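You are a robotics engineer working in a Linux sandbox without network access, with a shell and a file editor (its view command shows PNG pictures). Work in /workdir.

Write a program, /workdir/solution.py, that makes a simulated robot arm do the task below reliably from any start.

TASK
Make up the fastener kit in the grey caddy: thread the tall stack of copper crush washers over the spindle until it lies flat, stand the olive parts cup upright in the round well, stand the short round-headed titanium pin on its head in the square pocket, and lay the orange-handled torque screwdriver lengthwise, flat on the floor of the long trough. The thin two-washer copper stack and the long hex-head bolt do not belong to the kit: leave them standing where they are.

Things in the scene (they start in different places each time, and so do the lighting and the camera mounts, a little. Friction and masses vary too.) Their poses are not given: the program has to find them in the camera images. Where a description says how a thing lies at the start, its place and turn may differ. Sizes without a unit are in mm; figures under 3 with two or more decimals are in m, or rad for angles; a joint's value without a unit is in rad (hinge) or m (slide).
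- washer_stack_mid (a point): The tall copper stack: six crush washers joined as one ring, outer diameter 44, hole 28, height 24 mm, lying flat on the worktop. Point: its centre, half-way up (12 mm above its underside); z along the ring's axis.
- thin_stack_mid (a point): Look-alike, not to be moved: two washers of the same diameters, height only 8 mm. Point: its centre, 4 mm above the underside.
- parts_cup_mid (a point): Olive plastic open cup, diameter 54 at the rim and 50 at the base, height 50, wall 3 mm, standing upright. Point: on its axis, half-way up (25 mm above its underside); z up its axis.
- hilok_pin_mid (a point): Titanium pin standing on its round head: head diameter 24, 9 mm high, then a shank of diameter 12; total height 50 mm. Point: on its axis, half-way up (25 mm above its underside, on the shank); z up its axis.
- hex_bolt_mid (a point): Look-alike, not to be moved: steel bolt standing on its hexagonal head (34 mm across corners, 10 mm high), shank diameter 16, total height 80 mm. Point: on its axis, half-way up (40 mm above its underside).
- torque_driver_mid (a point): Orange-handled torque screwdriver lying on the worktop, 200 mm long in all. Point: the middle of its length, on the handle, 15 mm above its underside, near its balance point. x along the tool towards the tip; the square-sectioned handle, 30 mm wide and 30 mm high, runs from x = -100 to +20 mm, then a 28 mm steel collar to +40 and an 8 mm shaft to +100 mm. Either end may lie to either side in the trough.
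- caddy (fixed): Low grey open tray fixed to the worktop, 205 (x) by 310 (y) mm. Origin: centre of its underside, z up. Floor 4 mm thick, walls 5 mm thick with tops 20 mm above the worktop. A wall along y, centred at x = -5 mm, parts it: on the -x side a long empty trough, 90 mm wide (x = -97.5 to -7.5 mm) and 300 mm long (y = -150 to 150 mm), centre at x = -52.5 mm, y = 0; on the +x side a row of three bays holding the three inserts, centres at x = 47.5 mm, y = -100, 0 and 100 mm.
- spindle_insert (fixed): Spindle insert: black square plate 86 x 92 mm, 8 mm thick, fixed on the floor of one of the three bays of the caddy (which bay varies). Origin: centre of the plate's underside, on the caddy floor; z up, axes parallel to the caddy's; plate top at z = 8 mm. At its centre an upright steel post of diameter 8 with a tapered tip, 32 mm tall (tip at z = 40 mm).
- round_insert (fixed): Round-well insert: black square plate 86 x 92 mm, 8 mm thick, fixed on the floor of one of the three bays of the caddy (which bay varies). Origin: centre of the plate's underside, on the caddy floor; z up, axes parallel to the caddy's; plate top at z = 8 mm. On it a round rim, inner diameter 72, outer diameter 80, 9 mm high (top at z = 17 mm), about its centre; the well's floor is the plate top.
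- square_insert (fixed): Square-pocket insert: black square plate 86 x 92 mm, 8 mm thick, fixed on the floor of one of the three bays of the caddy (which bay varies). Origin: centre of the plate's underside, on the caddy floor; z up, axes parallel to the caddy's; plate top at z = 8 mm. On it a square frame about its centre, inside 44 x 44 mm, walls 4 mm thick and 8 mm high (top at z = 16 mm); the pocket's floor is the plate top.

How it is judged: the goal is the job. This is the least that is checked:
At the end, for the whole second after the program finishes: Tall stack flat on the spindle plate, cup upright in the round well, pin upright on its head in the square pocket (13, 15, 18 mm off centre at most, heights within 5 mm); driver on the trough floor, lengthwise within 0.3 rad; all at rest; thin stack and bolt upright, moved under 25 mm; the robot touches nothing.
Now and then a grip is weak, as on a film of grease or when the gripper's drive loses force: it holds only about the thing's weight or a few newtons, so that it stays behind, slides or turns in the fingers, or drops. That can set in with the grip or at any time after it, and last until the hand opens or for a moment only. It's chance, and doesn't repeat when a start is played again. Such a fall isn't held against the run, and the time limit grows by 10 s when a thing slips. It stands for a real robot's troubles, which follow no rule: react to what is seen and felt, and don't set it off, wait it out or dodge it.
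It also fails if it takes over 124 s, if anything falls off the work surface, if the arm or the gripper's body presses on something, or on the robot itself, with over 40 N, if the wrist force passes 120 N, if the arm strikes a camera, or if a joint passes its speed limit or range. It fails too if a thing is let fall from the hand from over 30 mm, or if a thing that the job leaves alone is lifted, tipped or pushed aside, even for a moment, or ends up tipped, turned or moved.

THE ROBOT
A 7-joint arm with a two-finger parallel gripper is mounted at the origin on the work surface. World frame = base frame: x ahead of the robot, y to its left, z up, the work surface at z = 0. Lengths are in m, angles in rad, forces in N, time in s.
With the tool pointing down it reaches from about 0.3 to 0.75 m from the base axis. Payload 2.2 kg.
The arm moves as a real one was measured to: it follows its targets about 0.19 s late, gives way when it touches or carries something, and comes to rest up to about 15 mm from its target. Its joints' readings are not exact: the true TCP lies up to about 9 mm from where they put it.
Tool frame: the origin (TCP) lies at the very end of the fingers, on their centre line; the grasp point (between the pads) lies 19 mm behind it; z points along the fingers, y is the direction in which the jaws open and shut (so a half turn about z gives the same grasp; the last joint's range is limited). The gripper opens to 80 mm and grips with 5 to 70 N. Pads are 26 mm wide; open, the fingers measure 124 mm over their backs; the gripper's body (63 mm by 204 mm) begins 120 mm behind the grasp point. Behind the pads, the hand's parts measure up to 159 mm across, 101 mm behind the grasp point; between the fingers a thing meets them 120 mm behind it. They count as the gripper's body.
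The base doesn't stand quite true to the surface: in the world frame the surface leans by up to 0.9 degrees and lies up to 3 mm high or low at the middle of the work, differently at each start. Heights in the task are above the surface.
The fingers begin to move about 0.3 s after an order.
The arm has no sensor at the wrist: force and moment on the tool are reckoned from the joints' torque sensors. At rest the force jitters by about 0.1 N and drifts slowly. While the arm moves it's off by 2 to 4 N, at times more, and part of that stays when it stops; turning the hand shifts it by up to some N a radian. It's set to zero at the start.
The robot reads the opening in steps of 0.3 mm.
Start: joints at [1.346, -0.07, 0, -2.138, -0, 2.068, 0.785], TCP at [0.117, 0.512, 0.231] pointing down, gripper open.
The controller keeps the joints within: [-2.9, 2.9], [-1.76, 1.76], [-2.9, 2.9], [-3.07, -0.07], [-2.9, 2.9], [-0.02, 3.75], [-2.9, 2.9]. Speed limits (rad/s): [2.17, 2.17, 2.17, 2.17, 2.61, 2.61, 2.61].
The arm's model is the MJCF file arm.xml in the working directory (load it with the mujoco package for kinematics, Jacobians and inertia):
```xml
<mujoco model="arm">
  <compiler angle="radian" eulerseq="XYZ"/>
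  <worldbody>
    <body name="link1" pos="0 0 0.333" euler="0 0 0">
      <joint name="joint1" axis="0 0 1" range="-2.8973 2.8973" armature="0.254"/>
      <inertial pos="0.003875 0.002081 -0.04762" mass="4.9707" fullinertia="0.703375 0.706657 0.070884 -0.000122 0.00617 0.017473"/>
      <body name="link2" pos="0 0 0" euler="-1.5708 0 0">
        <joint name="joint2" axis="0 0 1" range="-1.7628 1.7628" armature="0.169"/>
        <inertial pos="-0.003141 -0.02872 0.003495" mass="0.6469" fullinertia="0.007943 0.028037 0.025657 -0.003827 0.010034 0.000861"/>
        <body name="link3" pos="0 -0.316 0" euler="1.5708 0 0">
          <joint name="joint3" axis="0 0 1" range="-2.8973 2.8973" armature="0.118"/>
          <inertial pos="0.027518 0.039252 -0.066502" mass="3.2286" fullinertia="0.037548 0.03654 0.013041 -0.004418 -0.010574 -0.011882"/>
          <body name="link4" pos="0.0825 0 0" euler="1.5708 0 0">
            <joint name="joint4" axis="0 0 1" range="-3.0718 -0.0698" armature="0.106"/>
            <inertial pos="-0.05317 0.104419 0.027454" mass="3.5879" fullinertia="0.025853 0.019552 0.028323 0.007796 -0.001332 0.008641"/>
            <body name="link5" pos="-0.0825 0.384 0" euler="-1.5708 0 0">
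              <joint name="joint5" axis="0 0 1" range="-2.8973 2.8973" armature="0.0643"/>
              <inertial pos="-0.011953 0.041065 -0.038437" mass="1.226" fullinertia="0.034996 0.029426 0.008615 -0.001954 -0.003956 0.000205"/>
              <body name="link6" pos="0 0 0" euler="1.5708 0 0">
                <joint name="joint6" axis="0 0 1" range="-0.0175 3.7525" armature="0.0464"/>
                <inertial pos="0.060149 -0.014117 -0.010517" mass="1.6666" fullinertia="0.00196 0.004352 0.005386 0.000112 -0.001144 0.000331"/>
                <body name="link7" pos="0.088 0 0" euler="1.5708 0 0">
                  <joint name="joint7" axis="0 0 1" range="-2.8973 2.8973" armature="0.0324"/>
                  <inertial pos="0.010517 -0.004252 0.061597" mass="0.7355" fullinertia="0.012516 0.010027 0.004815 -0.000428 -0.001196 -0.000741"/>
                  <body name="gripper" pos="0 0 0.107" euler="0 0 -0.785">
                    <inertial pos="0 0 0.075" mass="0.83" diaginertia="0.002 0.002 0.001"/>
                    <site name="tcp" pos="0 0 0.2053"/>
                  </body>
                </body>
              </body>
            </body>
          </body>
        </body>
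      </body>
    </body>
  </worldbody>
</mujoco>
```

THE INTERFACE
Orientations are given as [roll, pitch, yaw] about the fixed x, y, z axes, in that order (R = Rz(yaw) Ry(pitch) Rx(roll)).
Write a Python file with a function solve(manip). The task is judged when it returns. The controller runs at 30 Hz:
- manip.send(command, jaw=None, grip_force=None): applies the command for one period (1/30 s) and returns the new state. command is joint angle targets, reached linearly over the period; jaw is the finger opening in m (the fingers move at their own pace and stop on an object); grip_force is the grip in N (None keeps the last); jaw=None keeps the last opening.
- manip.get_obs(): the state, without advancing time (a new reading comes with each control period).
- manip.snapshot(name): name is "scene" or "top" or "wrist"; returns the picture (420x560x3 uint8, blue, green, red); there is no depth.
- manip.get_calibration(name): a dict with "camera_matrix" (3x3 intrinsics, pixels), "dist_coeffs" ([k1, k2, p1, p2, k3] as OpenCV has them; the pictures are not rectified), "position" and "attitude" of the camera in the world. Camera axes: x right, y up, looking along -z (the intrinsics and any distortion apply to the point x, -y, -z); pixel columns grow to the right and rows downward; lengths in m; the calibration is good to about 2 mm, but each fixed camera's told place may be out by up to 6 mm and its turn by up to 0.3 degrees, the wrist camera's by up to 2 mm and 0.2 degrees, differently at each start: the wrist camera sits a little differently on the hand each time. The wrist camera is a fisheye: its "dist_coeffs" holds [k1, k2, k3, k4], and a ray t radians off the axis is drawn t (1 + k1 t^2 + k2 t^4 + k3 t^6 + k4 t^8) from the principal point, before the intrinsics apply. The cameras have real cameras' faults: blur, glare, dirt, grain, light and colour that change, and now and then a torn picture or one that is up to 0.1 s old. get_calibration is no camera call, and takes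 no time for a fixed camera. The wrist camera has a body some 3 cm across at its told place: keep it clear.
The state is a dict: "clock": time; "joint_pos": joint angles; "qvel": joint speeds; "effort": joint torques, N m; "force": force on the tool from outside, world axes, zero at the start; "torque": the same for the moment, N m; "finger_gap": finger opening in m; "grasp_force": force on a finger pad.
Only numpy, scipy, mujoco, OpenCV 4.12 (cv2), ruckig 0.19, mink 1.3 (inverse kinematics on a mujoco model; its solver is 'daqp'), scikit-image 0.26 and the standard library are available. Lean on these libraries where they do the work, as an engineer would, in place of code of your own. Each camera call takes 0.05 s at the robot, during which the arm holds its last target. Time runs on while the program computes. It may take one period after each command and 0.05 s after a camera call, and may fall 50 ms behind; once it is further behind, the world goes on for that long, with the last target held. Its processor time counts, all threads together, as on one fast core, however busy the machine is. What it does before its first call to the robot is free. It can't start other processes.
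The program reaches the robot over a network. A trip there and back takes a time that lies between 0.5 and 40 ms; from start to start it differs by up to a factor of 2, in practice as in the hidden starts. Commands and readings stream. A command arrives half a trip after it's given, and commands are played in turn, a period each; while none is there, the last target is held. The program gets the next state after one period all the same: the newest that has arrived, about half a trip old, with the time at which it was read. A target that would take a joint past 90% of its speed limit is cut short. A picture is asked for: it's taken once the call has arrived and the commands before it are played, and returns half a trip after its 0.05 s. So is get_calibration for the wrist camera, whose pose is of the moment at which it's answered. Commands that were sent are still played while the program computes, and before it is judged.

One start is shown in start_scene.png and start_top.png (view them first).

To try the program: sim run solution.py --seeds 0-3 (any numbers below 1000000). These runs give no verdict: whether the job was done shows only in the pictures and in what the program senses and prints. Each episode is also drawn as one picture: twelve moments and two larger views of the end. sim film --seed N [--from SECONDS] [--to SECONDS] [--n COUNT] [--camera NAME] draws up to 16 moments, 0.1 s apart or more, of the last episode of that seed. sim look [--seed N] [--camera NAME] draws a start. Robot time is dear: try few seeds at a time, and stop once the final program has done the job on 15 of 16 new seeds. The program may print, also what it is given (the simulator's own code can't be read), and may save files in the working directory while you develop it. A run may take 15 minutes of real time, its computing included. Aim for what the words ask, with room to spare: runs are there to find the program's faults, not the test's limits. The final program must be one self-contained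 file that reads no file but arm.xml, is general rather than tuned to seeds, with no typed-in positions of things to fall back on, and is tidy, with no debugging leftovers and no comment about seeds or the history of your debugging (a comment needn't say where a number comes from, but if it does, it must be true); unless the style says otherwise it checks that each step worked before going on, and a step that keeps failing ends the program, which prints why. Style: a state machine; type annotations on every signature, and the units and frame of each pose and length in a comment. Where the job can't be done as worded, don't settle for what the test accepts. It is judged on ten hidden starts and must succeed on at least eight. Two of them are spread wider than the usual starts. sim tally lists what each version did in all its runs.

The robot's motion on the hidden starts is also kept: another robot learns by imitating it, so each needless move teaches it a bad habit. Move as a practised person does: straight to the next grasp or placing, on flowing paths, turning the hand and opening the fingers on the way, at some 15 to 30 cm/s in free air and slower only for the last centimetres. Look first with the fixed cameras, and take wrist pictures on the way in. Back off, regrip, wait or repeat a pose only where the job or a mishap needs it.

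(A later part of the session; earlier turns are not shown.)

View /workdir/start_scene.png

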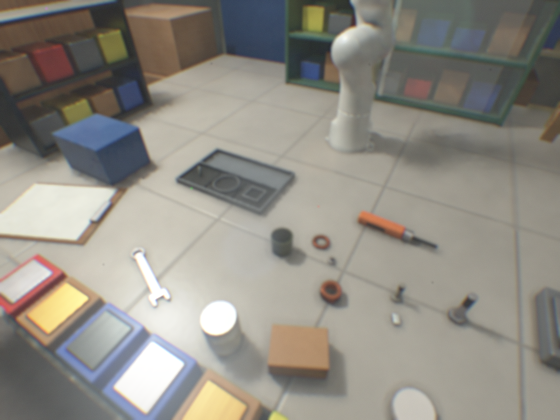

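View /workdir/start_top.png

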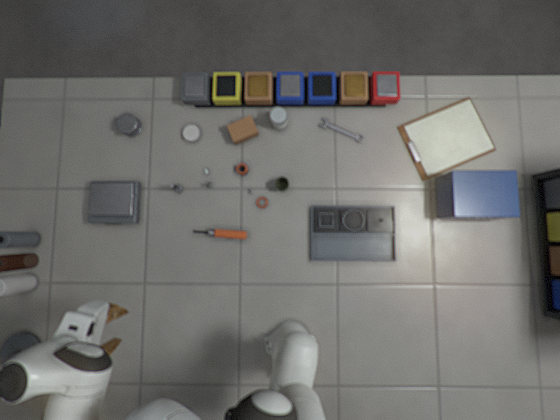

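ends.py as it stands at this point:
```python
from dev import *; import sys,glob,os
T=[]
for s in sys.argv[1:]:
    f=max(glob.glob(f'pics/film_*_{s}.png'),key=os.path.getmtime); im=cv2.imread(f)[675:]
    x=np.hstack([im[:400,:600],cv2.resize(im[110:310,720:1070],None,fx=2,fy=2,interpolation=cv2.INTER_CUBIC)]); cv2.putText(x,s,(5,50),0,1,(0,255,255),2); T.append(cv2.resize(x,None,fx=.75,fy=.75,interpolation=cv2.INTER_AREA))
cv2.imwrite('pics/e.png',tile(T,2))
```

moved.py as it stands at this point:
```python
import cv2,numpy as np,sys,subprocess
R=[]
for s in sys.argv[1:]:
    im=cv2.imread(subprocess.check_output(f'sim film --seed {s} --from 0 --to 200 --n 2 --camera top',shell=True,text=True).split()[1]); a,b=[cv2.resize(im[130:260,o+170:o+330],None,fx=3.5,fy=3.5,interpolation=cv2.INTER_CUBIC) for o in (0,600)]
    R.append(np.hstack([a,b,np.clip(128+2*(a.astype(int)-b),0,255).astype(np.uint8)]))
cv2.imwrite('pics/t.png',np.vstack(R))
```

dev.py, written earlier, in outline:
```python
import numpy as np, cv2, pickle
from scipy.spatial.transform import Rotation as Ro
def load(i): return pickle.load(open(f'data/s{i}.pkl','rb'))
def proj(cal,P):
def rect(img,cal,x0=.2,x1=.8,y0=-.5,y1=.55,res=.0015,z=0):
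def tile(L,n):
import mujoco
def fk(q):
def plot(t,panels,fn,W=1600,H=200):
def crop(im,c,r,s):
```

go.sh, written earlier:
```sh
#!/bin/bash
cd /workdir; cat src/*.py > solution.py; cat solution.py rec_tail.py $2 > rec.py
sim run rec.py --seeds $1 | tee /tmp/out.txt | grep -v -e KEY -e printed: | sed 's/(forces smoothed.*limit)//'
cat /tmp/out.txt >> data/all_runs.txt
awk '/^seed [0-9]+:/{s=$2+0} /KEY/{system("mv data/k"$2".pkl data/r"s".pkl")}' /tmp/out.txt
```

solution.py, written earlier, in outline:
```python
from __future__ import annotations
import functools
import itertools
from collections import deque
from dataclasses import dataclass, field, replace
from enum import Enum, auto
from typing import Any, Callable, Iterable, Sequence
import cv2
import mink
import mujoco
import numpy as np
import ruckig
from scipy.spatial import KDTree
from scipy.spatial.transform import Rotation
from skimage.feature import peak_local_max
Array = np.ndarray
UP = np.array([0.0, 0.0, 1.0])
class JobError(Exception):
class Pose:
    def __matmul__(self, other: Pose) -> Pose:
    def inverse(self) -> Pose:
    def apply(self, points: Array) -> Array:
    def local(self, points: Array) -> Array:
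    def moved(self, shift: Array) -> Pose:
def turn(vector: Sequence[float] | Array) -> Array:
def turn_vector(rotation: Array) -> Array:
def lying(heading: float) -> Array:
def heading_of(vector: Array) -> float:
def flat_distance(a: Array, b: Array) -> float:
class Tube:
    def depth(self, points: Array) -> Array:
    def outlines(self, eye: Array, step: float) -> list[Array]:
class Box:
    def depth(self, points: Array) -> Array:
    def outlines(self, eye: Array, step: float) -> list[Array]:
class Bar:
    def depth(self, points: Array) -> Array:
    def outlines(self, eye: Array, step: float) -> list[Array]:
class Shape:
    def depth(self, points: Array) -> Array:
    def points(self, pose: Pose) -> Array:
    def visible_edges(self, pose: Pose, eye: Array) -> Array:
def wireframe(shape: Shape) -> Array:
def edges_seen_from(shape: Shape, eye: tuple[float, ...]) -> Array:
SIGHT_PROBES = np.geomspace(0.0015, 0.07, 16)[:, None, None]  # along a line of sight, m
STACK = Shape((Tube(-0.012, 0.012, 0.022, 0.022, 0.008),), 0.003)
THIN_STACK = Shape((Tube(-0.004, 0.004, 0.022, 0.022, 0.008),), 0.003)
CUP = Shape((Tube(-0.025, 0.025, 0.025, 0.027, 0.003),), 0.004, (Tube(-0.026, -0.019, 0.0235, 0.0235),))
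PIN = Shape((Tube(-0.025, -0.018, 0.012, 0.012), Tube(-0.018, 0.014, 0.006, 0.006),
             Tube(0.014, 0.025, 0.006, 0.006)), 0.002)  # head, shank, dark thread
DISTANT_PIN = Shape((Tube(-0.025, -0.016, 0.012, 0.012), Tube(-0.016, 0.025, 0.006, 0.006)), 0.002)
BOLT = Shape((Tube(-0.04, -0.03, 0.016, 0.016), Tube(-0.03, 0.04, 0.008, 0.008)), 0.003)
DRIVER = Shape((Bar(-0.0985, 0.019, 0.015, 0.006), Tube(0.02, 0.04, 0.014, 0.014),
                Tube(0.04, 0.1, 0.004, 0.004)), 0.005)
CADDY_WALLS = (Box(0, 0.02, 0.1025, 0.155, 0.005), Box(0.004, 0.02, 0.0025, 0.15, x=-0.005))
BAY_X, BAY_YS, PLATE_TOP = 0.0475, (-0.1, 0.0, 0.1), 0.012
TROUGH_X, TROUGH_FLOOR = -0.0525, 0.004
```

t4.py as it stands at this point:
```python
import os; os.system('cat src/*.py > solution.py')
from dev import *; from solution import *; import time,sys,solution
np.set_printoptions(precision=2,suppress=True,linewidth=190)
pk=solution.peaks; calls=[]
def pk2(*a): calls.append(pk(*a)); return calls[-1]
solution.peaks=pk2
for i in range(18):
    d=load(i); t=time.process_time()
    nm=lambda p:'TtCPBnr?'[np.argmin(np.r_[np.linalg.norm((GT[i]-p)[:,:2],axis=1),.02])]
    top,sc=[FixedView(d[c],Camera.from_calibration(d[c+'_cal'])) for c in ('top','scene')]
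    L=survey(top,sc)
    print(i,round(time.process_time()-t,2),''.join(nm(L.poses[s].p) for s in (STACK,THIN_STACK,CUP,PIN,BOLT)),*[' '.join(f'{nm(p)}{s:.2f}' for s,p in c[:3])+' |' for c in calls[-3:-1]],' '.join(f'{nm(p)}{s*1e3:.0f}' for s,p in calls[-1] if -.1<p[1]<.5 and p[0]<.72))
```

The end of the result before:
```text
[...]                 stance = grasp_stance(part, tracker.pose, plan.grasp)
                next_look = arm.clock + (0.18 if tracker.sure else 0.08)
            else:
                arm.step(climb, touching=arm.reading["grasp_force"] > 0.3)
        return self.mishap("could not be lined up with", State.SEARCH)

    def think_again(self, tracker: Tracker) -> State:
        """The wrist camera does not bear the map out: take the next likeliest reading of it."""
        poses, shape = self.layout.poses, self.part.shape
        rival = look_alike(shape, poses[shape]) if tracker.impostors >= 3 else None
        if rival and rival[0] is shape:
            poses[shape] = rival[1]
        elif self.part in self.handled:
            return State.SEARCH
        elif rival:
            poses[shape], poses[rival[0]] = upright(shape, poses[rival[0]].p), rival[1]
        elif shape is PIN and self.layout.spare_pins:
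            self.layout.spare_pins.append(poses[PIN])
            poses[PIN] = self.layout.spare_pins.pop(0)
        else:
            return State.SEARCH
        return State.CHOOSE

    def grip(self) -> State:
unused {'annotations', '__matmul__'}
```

```bash
cd /workdir && ./go.sh 20 f1.py && sim run solution.py --seeds 100-103 | tee -a data/final_runs.txt | sed 's/(forces smoothed.*limit)//'; sim tally | tail -3; python ends.py 20 100 101 102 103
```

View /workdir/pics/e.png

```text
seed 20: ran (62.74 s, 3.61 s of it while the program computed)
  peaks : {'wrist_N': 5.47, 'joint_speed': 0.53}
    5.7 s: the washer stack is held too weakly
    29.9 s: the driver is held too weakly
    34.4 s: the driver is held too weakly
    47.0 s: the pin is held too weakly
    The kit is complete.
seed 20 drawn, picture: /workdir/pics/film_55_20.png
1 run
seed 100: ran (34.71 s, 1.27 s of it while the program computed)
  peaks : {'wrist_N': 4.67, 'joint_speed': 0.49}
  printed:
    The kit is complete.
seed 101: ran (39.29 s, 1.18 s of it while the program computed)
  peaks : {'wrist_N': 5.81, 'joint_speed': 0.32}
  printed:
    The kit is complete.
seed 102: ran (35.82 s, 0.89 s of it while the program computed)
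  peaks : {'wrist_N': 7.18, 'joint_speed': 0.46}
  printed:
    The kit is complete.
seed 103: ran (35.84 s, 1.16 s of it while the program computed)
  peaks : {'wrist_N': 8.01, 'joint_speed': 0.4}
  printed:
    The kit is complete.
seed 100 drawn, picture: /workdir/pics/film_59_100.png
seed 101 drawn, picture: /workdir/pics/film_59_101.png
seed 102 drawn, picture: /workdir/pics/film_59_102.png
seed 103 drawn, picture: /workdir/pics/film_59_103.png
4 run
version 14, rec.py: 3 runs, on seeds 6,20,22; peak wrist force 18 N, highest fall 96 mm, largest shift of a thing to be left alone 1 mm
version 15, rec.py: 1 runs, on seeds 20; peak wrist force 6 N, highest fall 85 mm, largest shift of a thing to be left alone 0 mm
version 16, solution.py as it stands: 4 runs, on seeds 100-103; peak wrist force 8 N, highest fall 0 mm, largest shift of a thing to be left alone 0 mm
```

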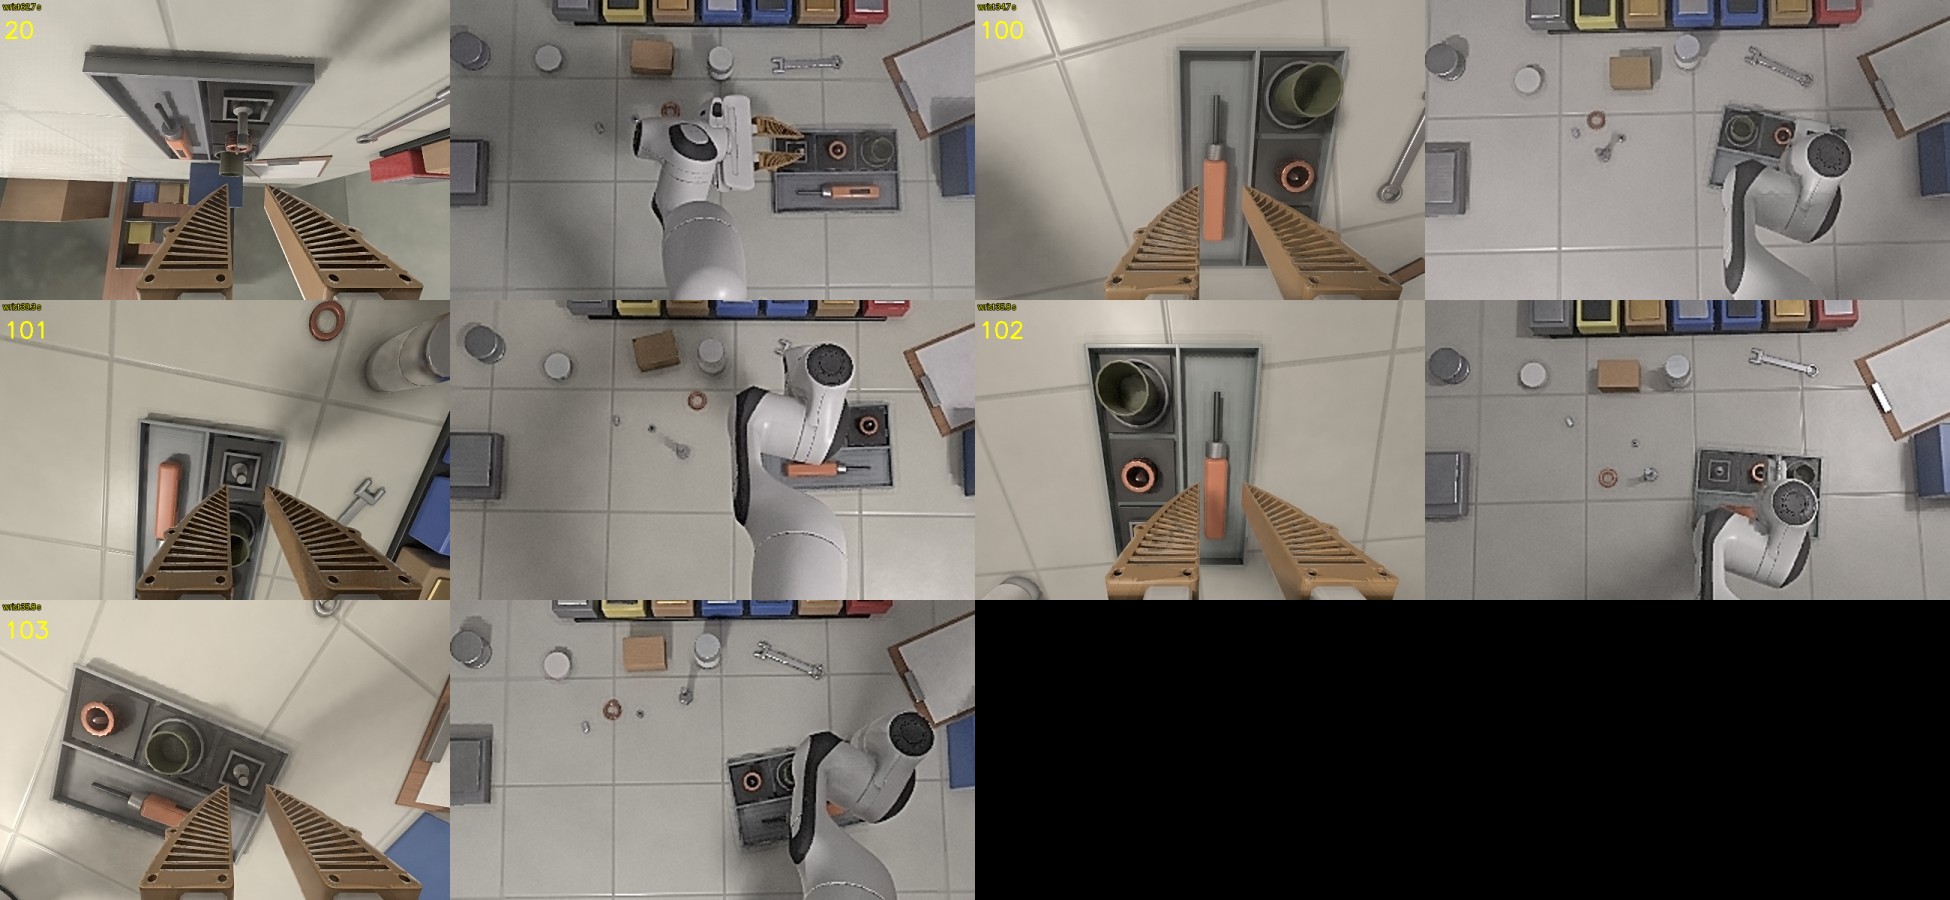

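```bash
cd /workdir && python - <<'E'
import re
s=open('solution.py').read()
print('3+ blank',[s[:m.start()].count('\n') for m in re.finditer(r'\n\n\n\n',s)],'| tight defs',[s[:m.start()].count('\n') for m in re.finditer(r'[^\n-]\n\n(def |class |@)',s)], '| trailing',len(re.findall(r' +\n',s)), '| lines',s.count('\n'))
print(re.findall(r'(?i).*(?:seed|debug|todo|open\(|print\().*',s))
E
sed -n '/^def pose_in_hand/,/^def colour_match/p' solution.py; sim run solution.py --seeds 104-109 | tee -a data/final_runs.txt | sed 's/(forces smoothed.*limit)//' | grep -v -e drawn -e printed; sim tally | tail -1; python ends.py 104 105 106 107 108 109
```

View /workdir/pics/e.png

```text
3+ blank [] | tight defs [37, 248, 1015, 1493] | trailing 0 | lines 1899
['        print(f"{self.arm.clock:.1f} s: the {self.part.name} {what}")', '        print("The kit is complete.")', '        print(f"Stopped: {error}.")']
def pose_in_hand(view: WristView, part: Part, held: Pose) -> Pose:
    """The part's pose in the tool frame (m), given the last one: it may have slid or swung."""
    hand = view.hand
    if part.shape is PIN:  # the fingers hide it
        return held
    freedom = np.array([0.003, 0.001, 0.0015, 0, 0.04, 0])

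    def fitted(start: Pose) -> tuple[float, Pose]:
        fit = view.refine(part.shape, start, freedom, hand.R)
        return view.score(part.shape, fit)[0], hand.inverse() @ fit

    score, fit = fitted(hand @ held)
    if score > (0.42 if part.stands else 0.5):
        return fit

    def best_of(starts: Iterable[Pose], radius: float) -> tuple[float, Pose]:
        trials = [view.find(part.shape, hand @ start, radius) for start in starts]
        return fitted(max(trials, key=lambda trial: trial[0] - 20 * abs(hand.local(trial[1].p)[1]))[1])

    depths = np.arange(-0.01, part.width / 2, 0.006 if part.stands else 0.009)  # m, tool frame
    slid = best_of([Pose(np.array([held.p[0], 0, z]), held.R) for z in depths], 0.008 if part.stands else 0.02)
    if slid[0] < 0.5:
        pivot = Pose(np.array([0, 0, -0.01]), np.eye(3))  # between the pads, m, tool frame
        swings = np.arange(-0.4, 0.5, 0.2) if part.stands else np.arange(-0.9, 1.0, 0.15)  # rad
        swung = best_of([Pose(pivot.p, turn([0, swing, 0])) @ pivot.inverse()
                         @ (slid[1] if part.stands else held) for swing in swings], 0.008)
        if swung[0] > max(slid[0] + 0.05, SEEN if part.stands else 0.53):
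            slid = swung
    if slid[0] > max(score + 0.08, SEEN) and abs(slid[1].p[1]) < 0.004:
        return slid[1]
    return fit if score > SEEN else held


def colour_match(view: View, shape: Shape) -> Array:
seed 104: ran (34.78 s, 1.11 s of it while the program computed)
  peaks : {'wrist_N': 5.01, 'joint_speed': 0.54}
    12.5 s: the cup is held too weakly
    The kit is complete.
seed 105: ran (36.15 s, 1.46 s of it while the program computed)
  peaks : {'wrist_N': 6.44, 'joint_speed': 0.53}
    5.7 s: the cup is held too weakly
    The kit is complete.
seed 106: ran (40.1 s, 1.34 s of it while the program computed)
  peaks : {'wrist_N': 5.47, 'joint_speed': 0.39}
    The kit is complete.
seed 107: ran (36.69 s, 1.21 s of it while the program computed)
  peaks : {'wrist_N': 6.02, 'joint_speed': 0.41}
    20.2 s: the pin is held too weakly
    The kit is complete.
seed 108: ran (38.86 s, 1.13 s of it while the program computed)
  peaks : {'wrist_N': 16.28, 'joint_speed': 0.41}
    23.0 s: the pin is held too weakly
    The kit is complete.
seed 109: ran (33.17 s, 1.02 s of it while the program computed)
  peaks : {'wrist_N': 8.44, 'joint_speed': 0.38}
    The kit is complete.
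6 run
version 16, solution.py as it stands: 10 runs, on seeds 100-109; peak wrist force 16 N, highest fall 4 mm, largest shift of a thing to be left alone 16 mm
```

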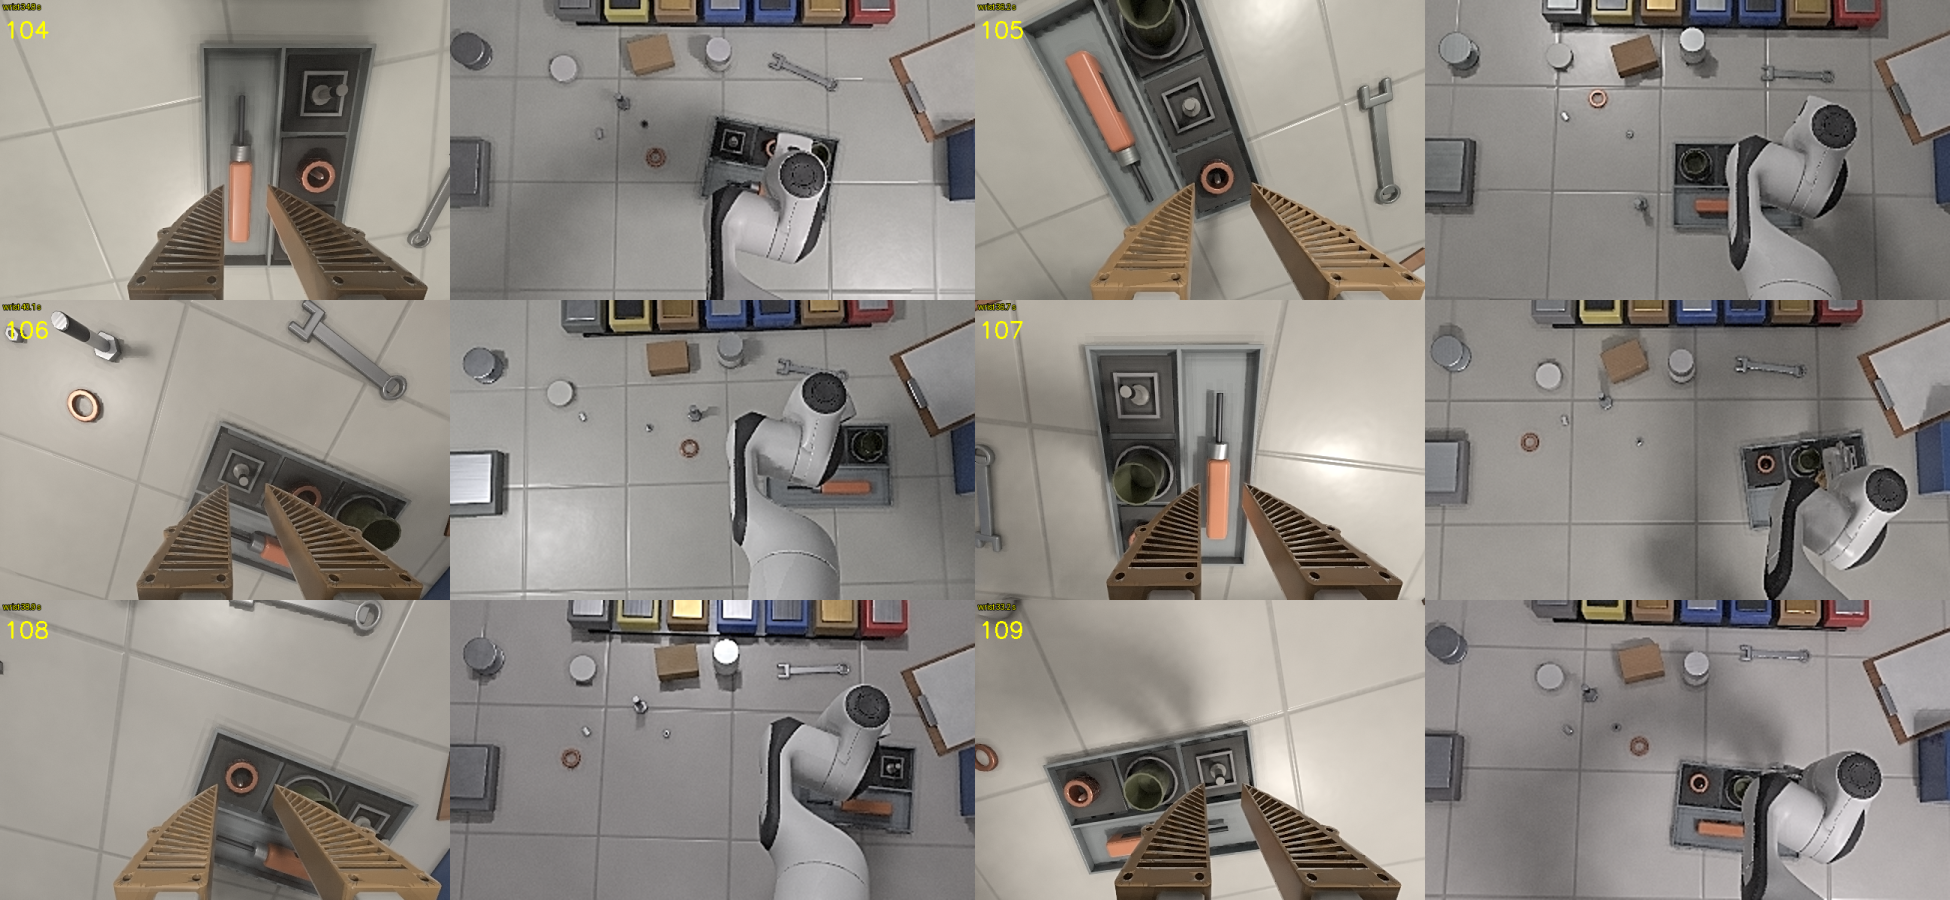

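```bash
cd /workdir && python moved.py 104 105 106 107 108 109; python -c "
import cv2; cv2.imwrite('pics/t.png',cv2.resize(cv2.imread('pics/t.png'),None,fx=.75,fy=.75,interpolation=cv2.INTER_AREA))"
```

View /workdir/pics/t.png

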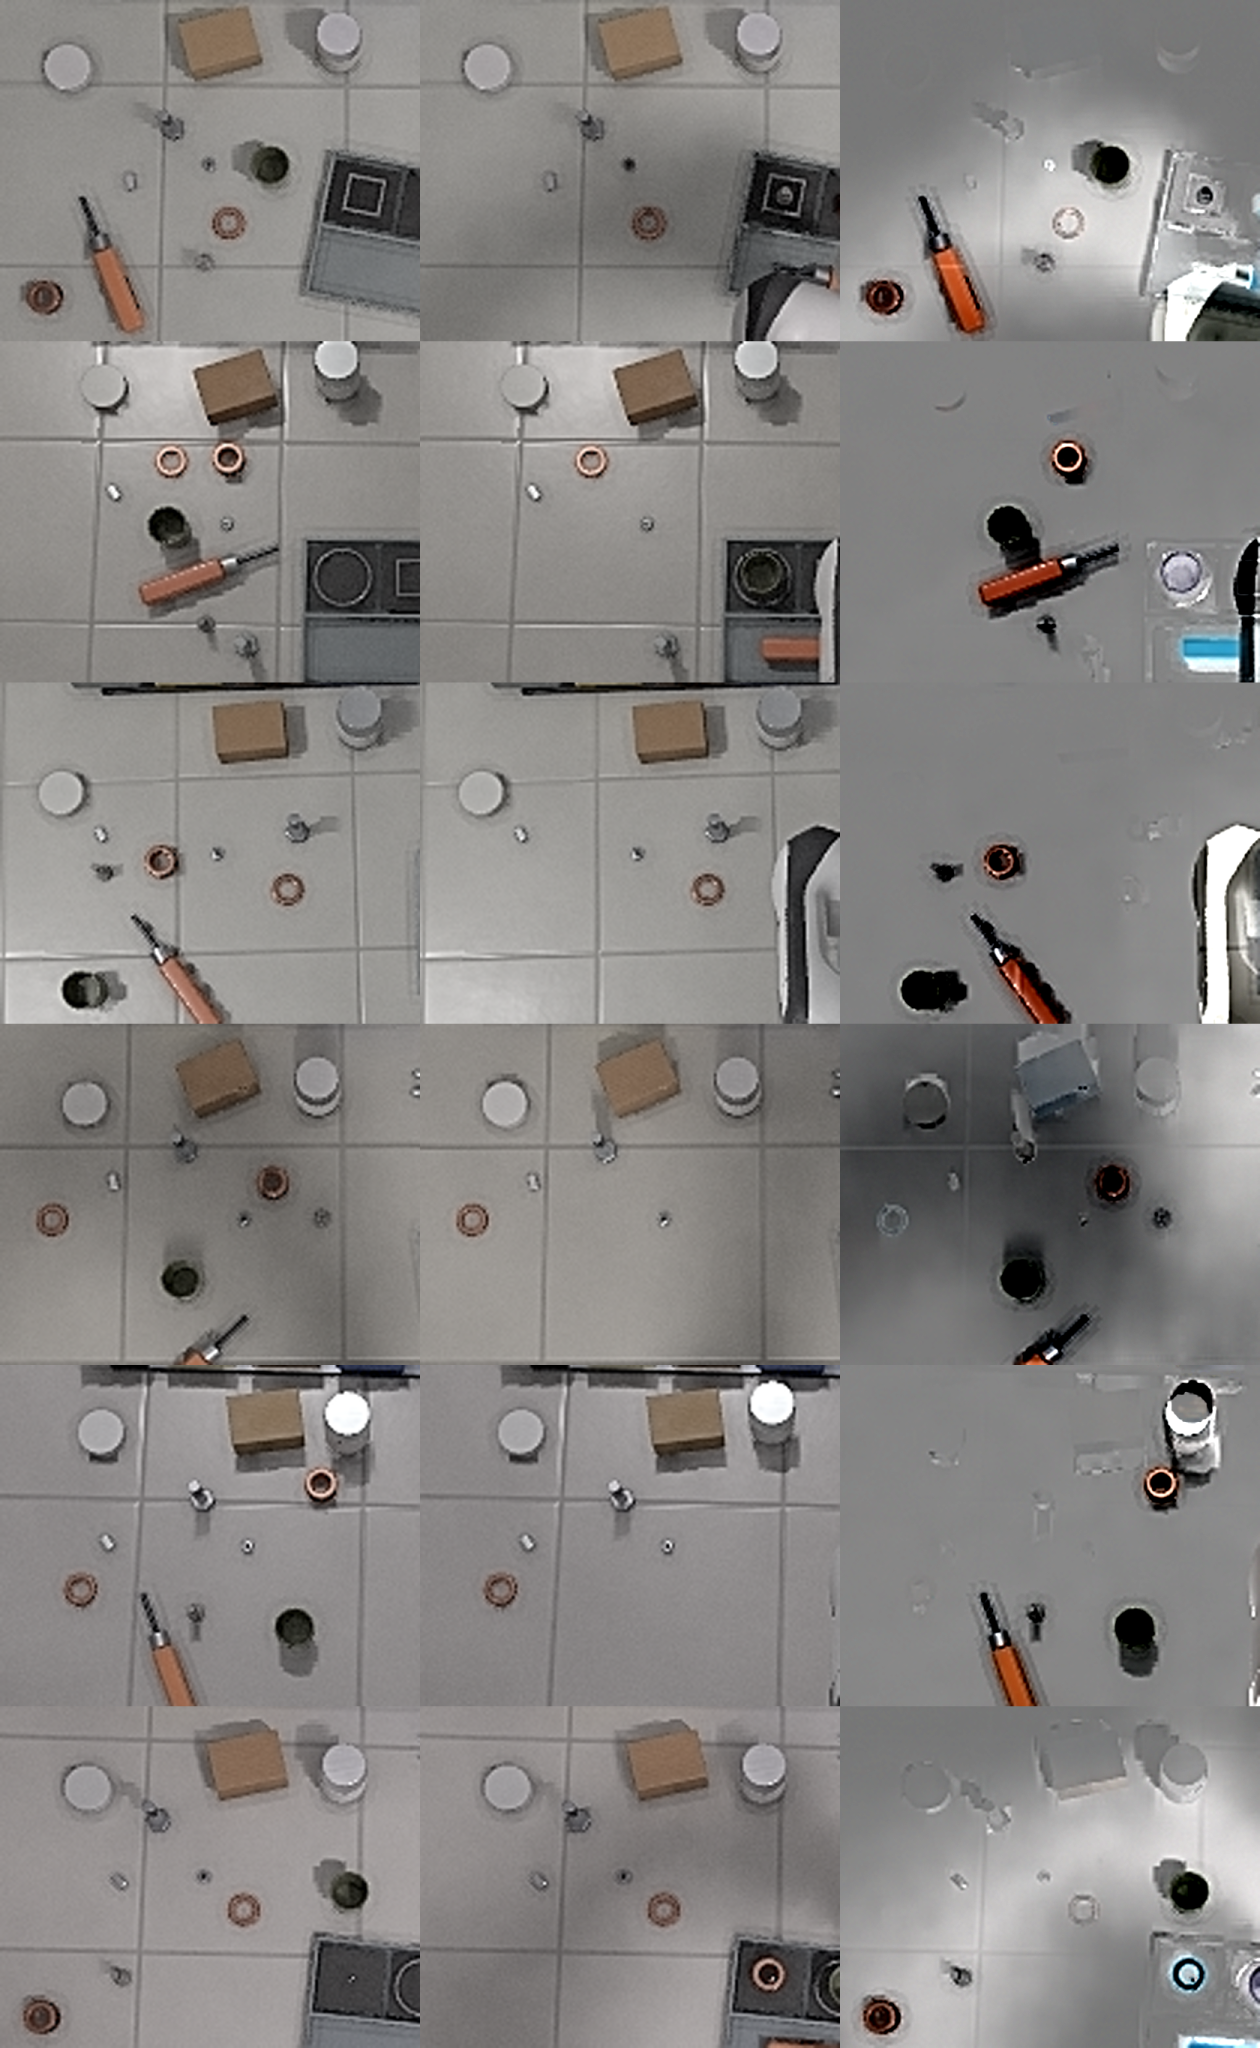

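```bash
cd /workdir && cat grab.py; cp $(sim film --seed 108 --from 29.5 --to 34.5 --n 12 --camera wrist | cut -d' ' -f2) pics/t.png
```

View /workdir/pics/t.png

```text
import numpy as np, cv2, pickle, os, time
def solve(manip):
    d={}
    d['obs']=manip.get_obs()
    for n in ('scene','top','wrist'):
        d[n+'_cal']=manip.get_calibration(n)
        d[n]=[manip.snapshot(n) for _ in range(3)]
    k=int(abs(d['top_cal']['position'][0]*1e6))
    print('KEY',k)
    pickle.dump(d,open(f'data/g_{k}.pkl','wb'))
```

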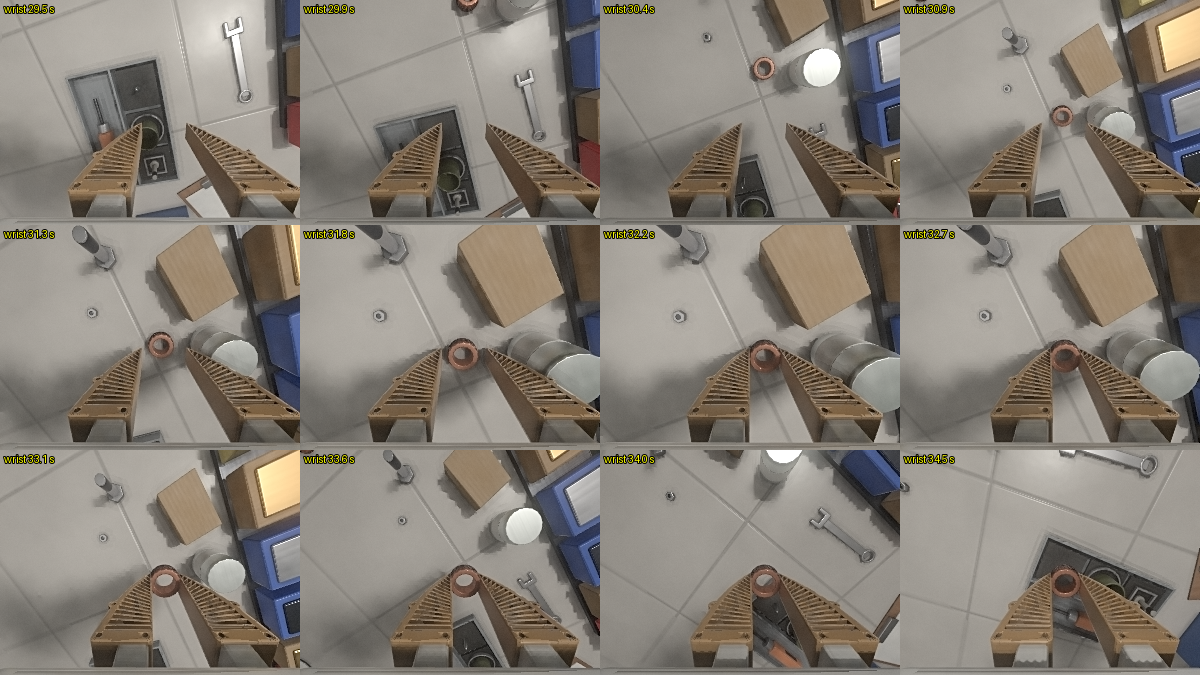

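```bash
cd /workdir && cp $(sim film --seed 100 --from 34 --to 40 --n 2 --camera scene | cut -d' ' -f2) pics/s100.png; sim run grab.py --seeds 105,108,109,23-37 > /tmp/out.txt; awk '/^seed [0-9]+:/{s=$2+0} /KEY/{system("mv data/g_"$2".pkl data/s"s".pkl")}' /tmp/out.txt; export OPENBLAS_NUM_THREADS=1; cat > t20.py <<'E'
import os; os.system('cat src/*.py > solution.py')
from dev import *; from solution import *; import time,sys,solution
from multiprocessing import Pool
class A: pass
def one(i):
    d=load(i); top,sc=[FixedView(d[c][:n],Camera.from_calibration(d[c+'_cal'])) for c,n in (('top',3),('scene',1))]
    L=survey(top,sc); im=cv2.resize(top.plan(cv2.resize(d['top'][0],None,fx=2,fy=2),0.),None,fx=2,fy=2,interpolation=cv2.INTER_CUBIC); px=lambda p:tuple(int(x) for x in ((p[:2]-WORKTOP.corner)/.001)[::-1])
    for p in L.clutter: cv2.circle(im,px(p),1,(0,0,255),-1)
    for p in L.oddments: cv2.circle(im,px(p),14,(255,0,0),1)
    for s,n in zip((STACK,THIN_STACK,CUP,PIN,BOLT,DRIVER),'TtCPBD'): cv2.circle(im,px(L.poses[s].p),3,dict(T=(0,255,255),t=(255,255,255),C=(0,255,0),P=(255,0,255),B=(255,255,0),D=(0,0,0))[n],-1)
    for s,c in ((STACK,(0,255,255)),(CUP,(0,255,0)),(PIN,(255,0,255))): cv2.circle(im,px(L.caddy.apply(np.array([BAY_X,L.bays[s],0]))),3,c,-1)
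    a=A(); a.stance=np.array([.117,.512,.231,1.346,0]); todo=list(KIT); far=max(L.poses[s].p[0] for s in (STACK,CUP,PIN)); tt=[]
    while todo:
        R=[]
        for p in todo:
            t=time.process_time(); pl=plan_part(p,L,a); tt.append(time.process_time()-t); R.append((pl.cost+2*flat_distance(L.poses[p.shape].p,a.stance)*(len(todo)==4)+.5*(p.shape is PIN),pl))
        pl=min(R,key=lambda r:r[0])[1]; p=pl.part; st=grasp_stance(p,L.poses[p.shape],pl.grasp); se=seat_of(p,L)
        for s,w in ((st,(p.width+pl.grasp.room)/2+.034),(np.r_[se.p,pl.place_yaw,0],(p.widest+.014)/2+.034)):
            cv2.polylines(im,[np.array([px(q) for q in hand_pose(s).apply(np.array([(.013,w,0),(.013,-w,0),(-.013,-w,0),(-.013,w,0)]))])],True,(0,255,0),1)
        L.poses[p.shape]=se; a.stance=np.r_[se.p,pl.place_yaw,0]; todo.remove(p)
    im=im[::-1,::-1][:600,100:1200].copy(); cv2.putText(im,str(i),(5,100),0,1.2,(0,255,255),2); return im,far,max(tt)
ids=[int(x) for x in sys.argv[2:]]
R=Pool(4).map(one,ids); print([(i,round(r[1],2),round(r[2]*1e3)) for i,r in zip(ids,R)])
cv2.imwrite('pics/t.png',cv2.resize(tile([r[0] for r in R],3),None,fx=.58,fy=.58,interpolation=cv2.INTER_AREA) if sys.argv[1]=='a' else tile([r[0][:380,:900] for r in R],2))
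E
python t20.py a 105 108 109 $(seq 23 37)
```

View /workdir/pics/t.png

```text
[(105, np.float64(0.7), 36), (108, np.float64(0.72), 26), (109, np.float64(0.58), 29), (23, np.float64(0.67), 33), (24, np.float64(0.67), 40), (25, np.float64(0.62), 38), (26, np.float64(0.63), 26), (27, np.float64(0.62), 25), (28, np.float64(0.64), 31), (29, np.float64(0.57), 24), (30, np.float64(0.64), 31), (31, np.float64(0.59), 37), (32, np.float64(0.63), 32), (33, np.float64(0.68), 32), (34, np.float64(0.66), 34), (35, np.float64(0.65), 36), (36, np.float64(0.65), 20), (37, np.float64(0.7), 18)]
```

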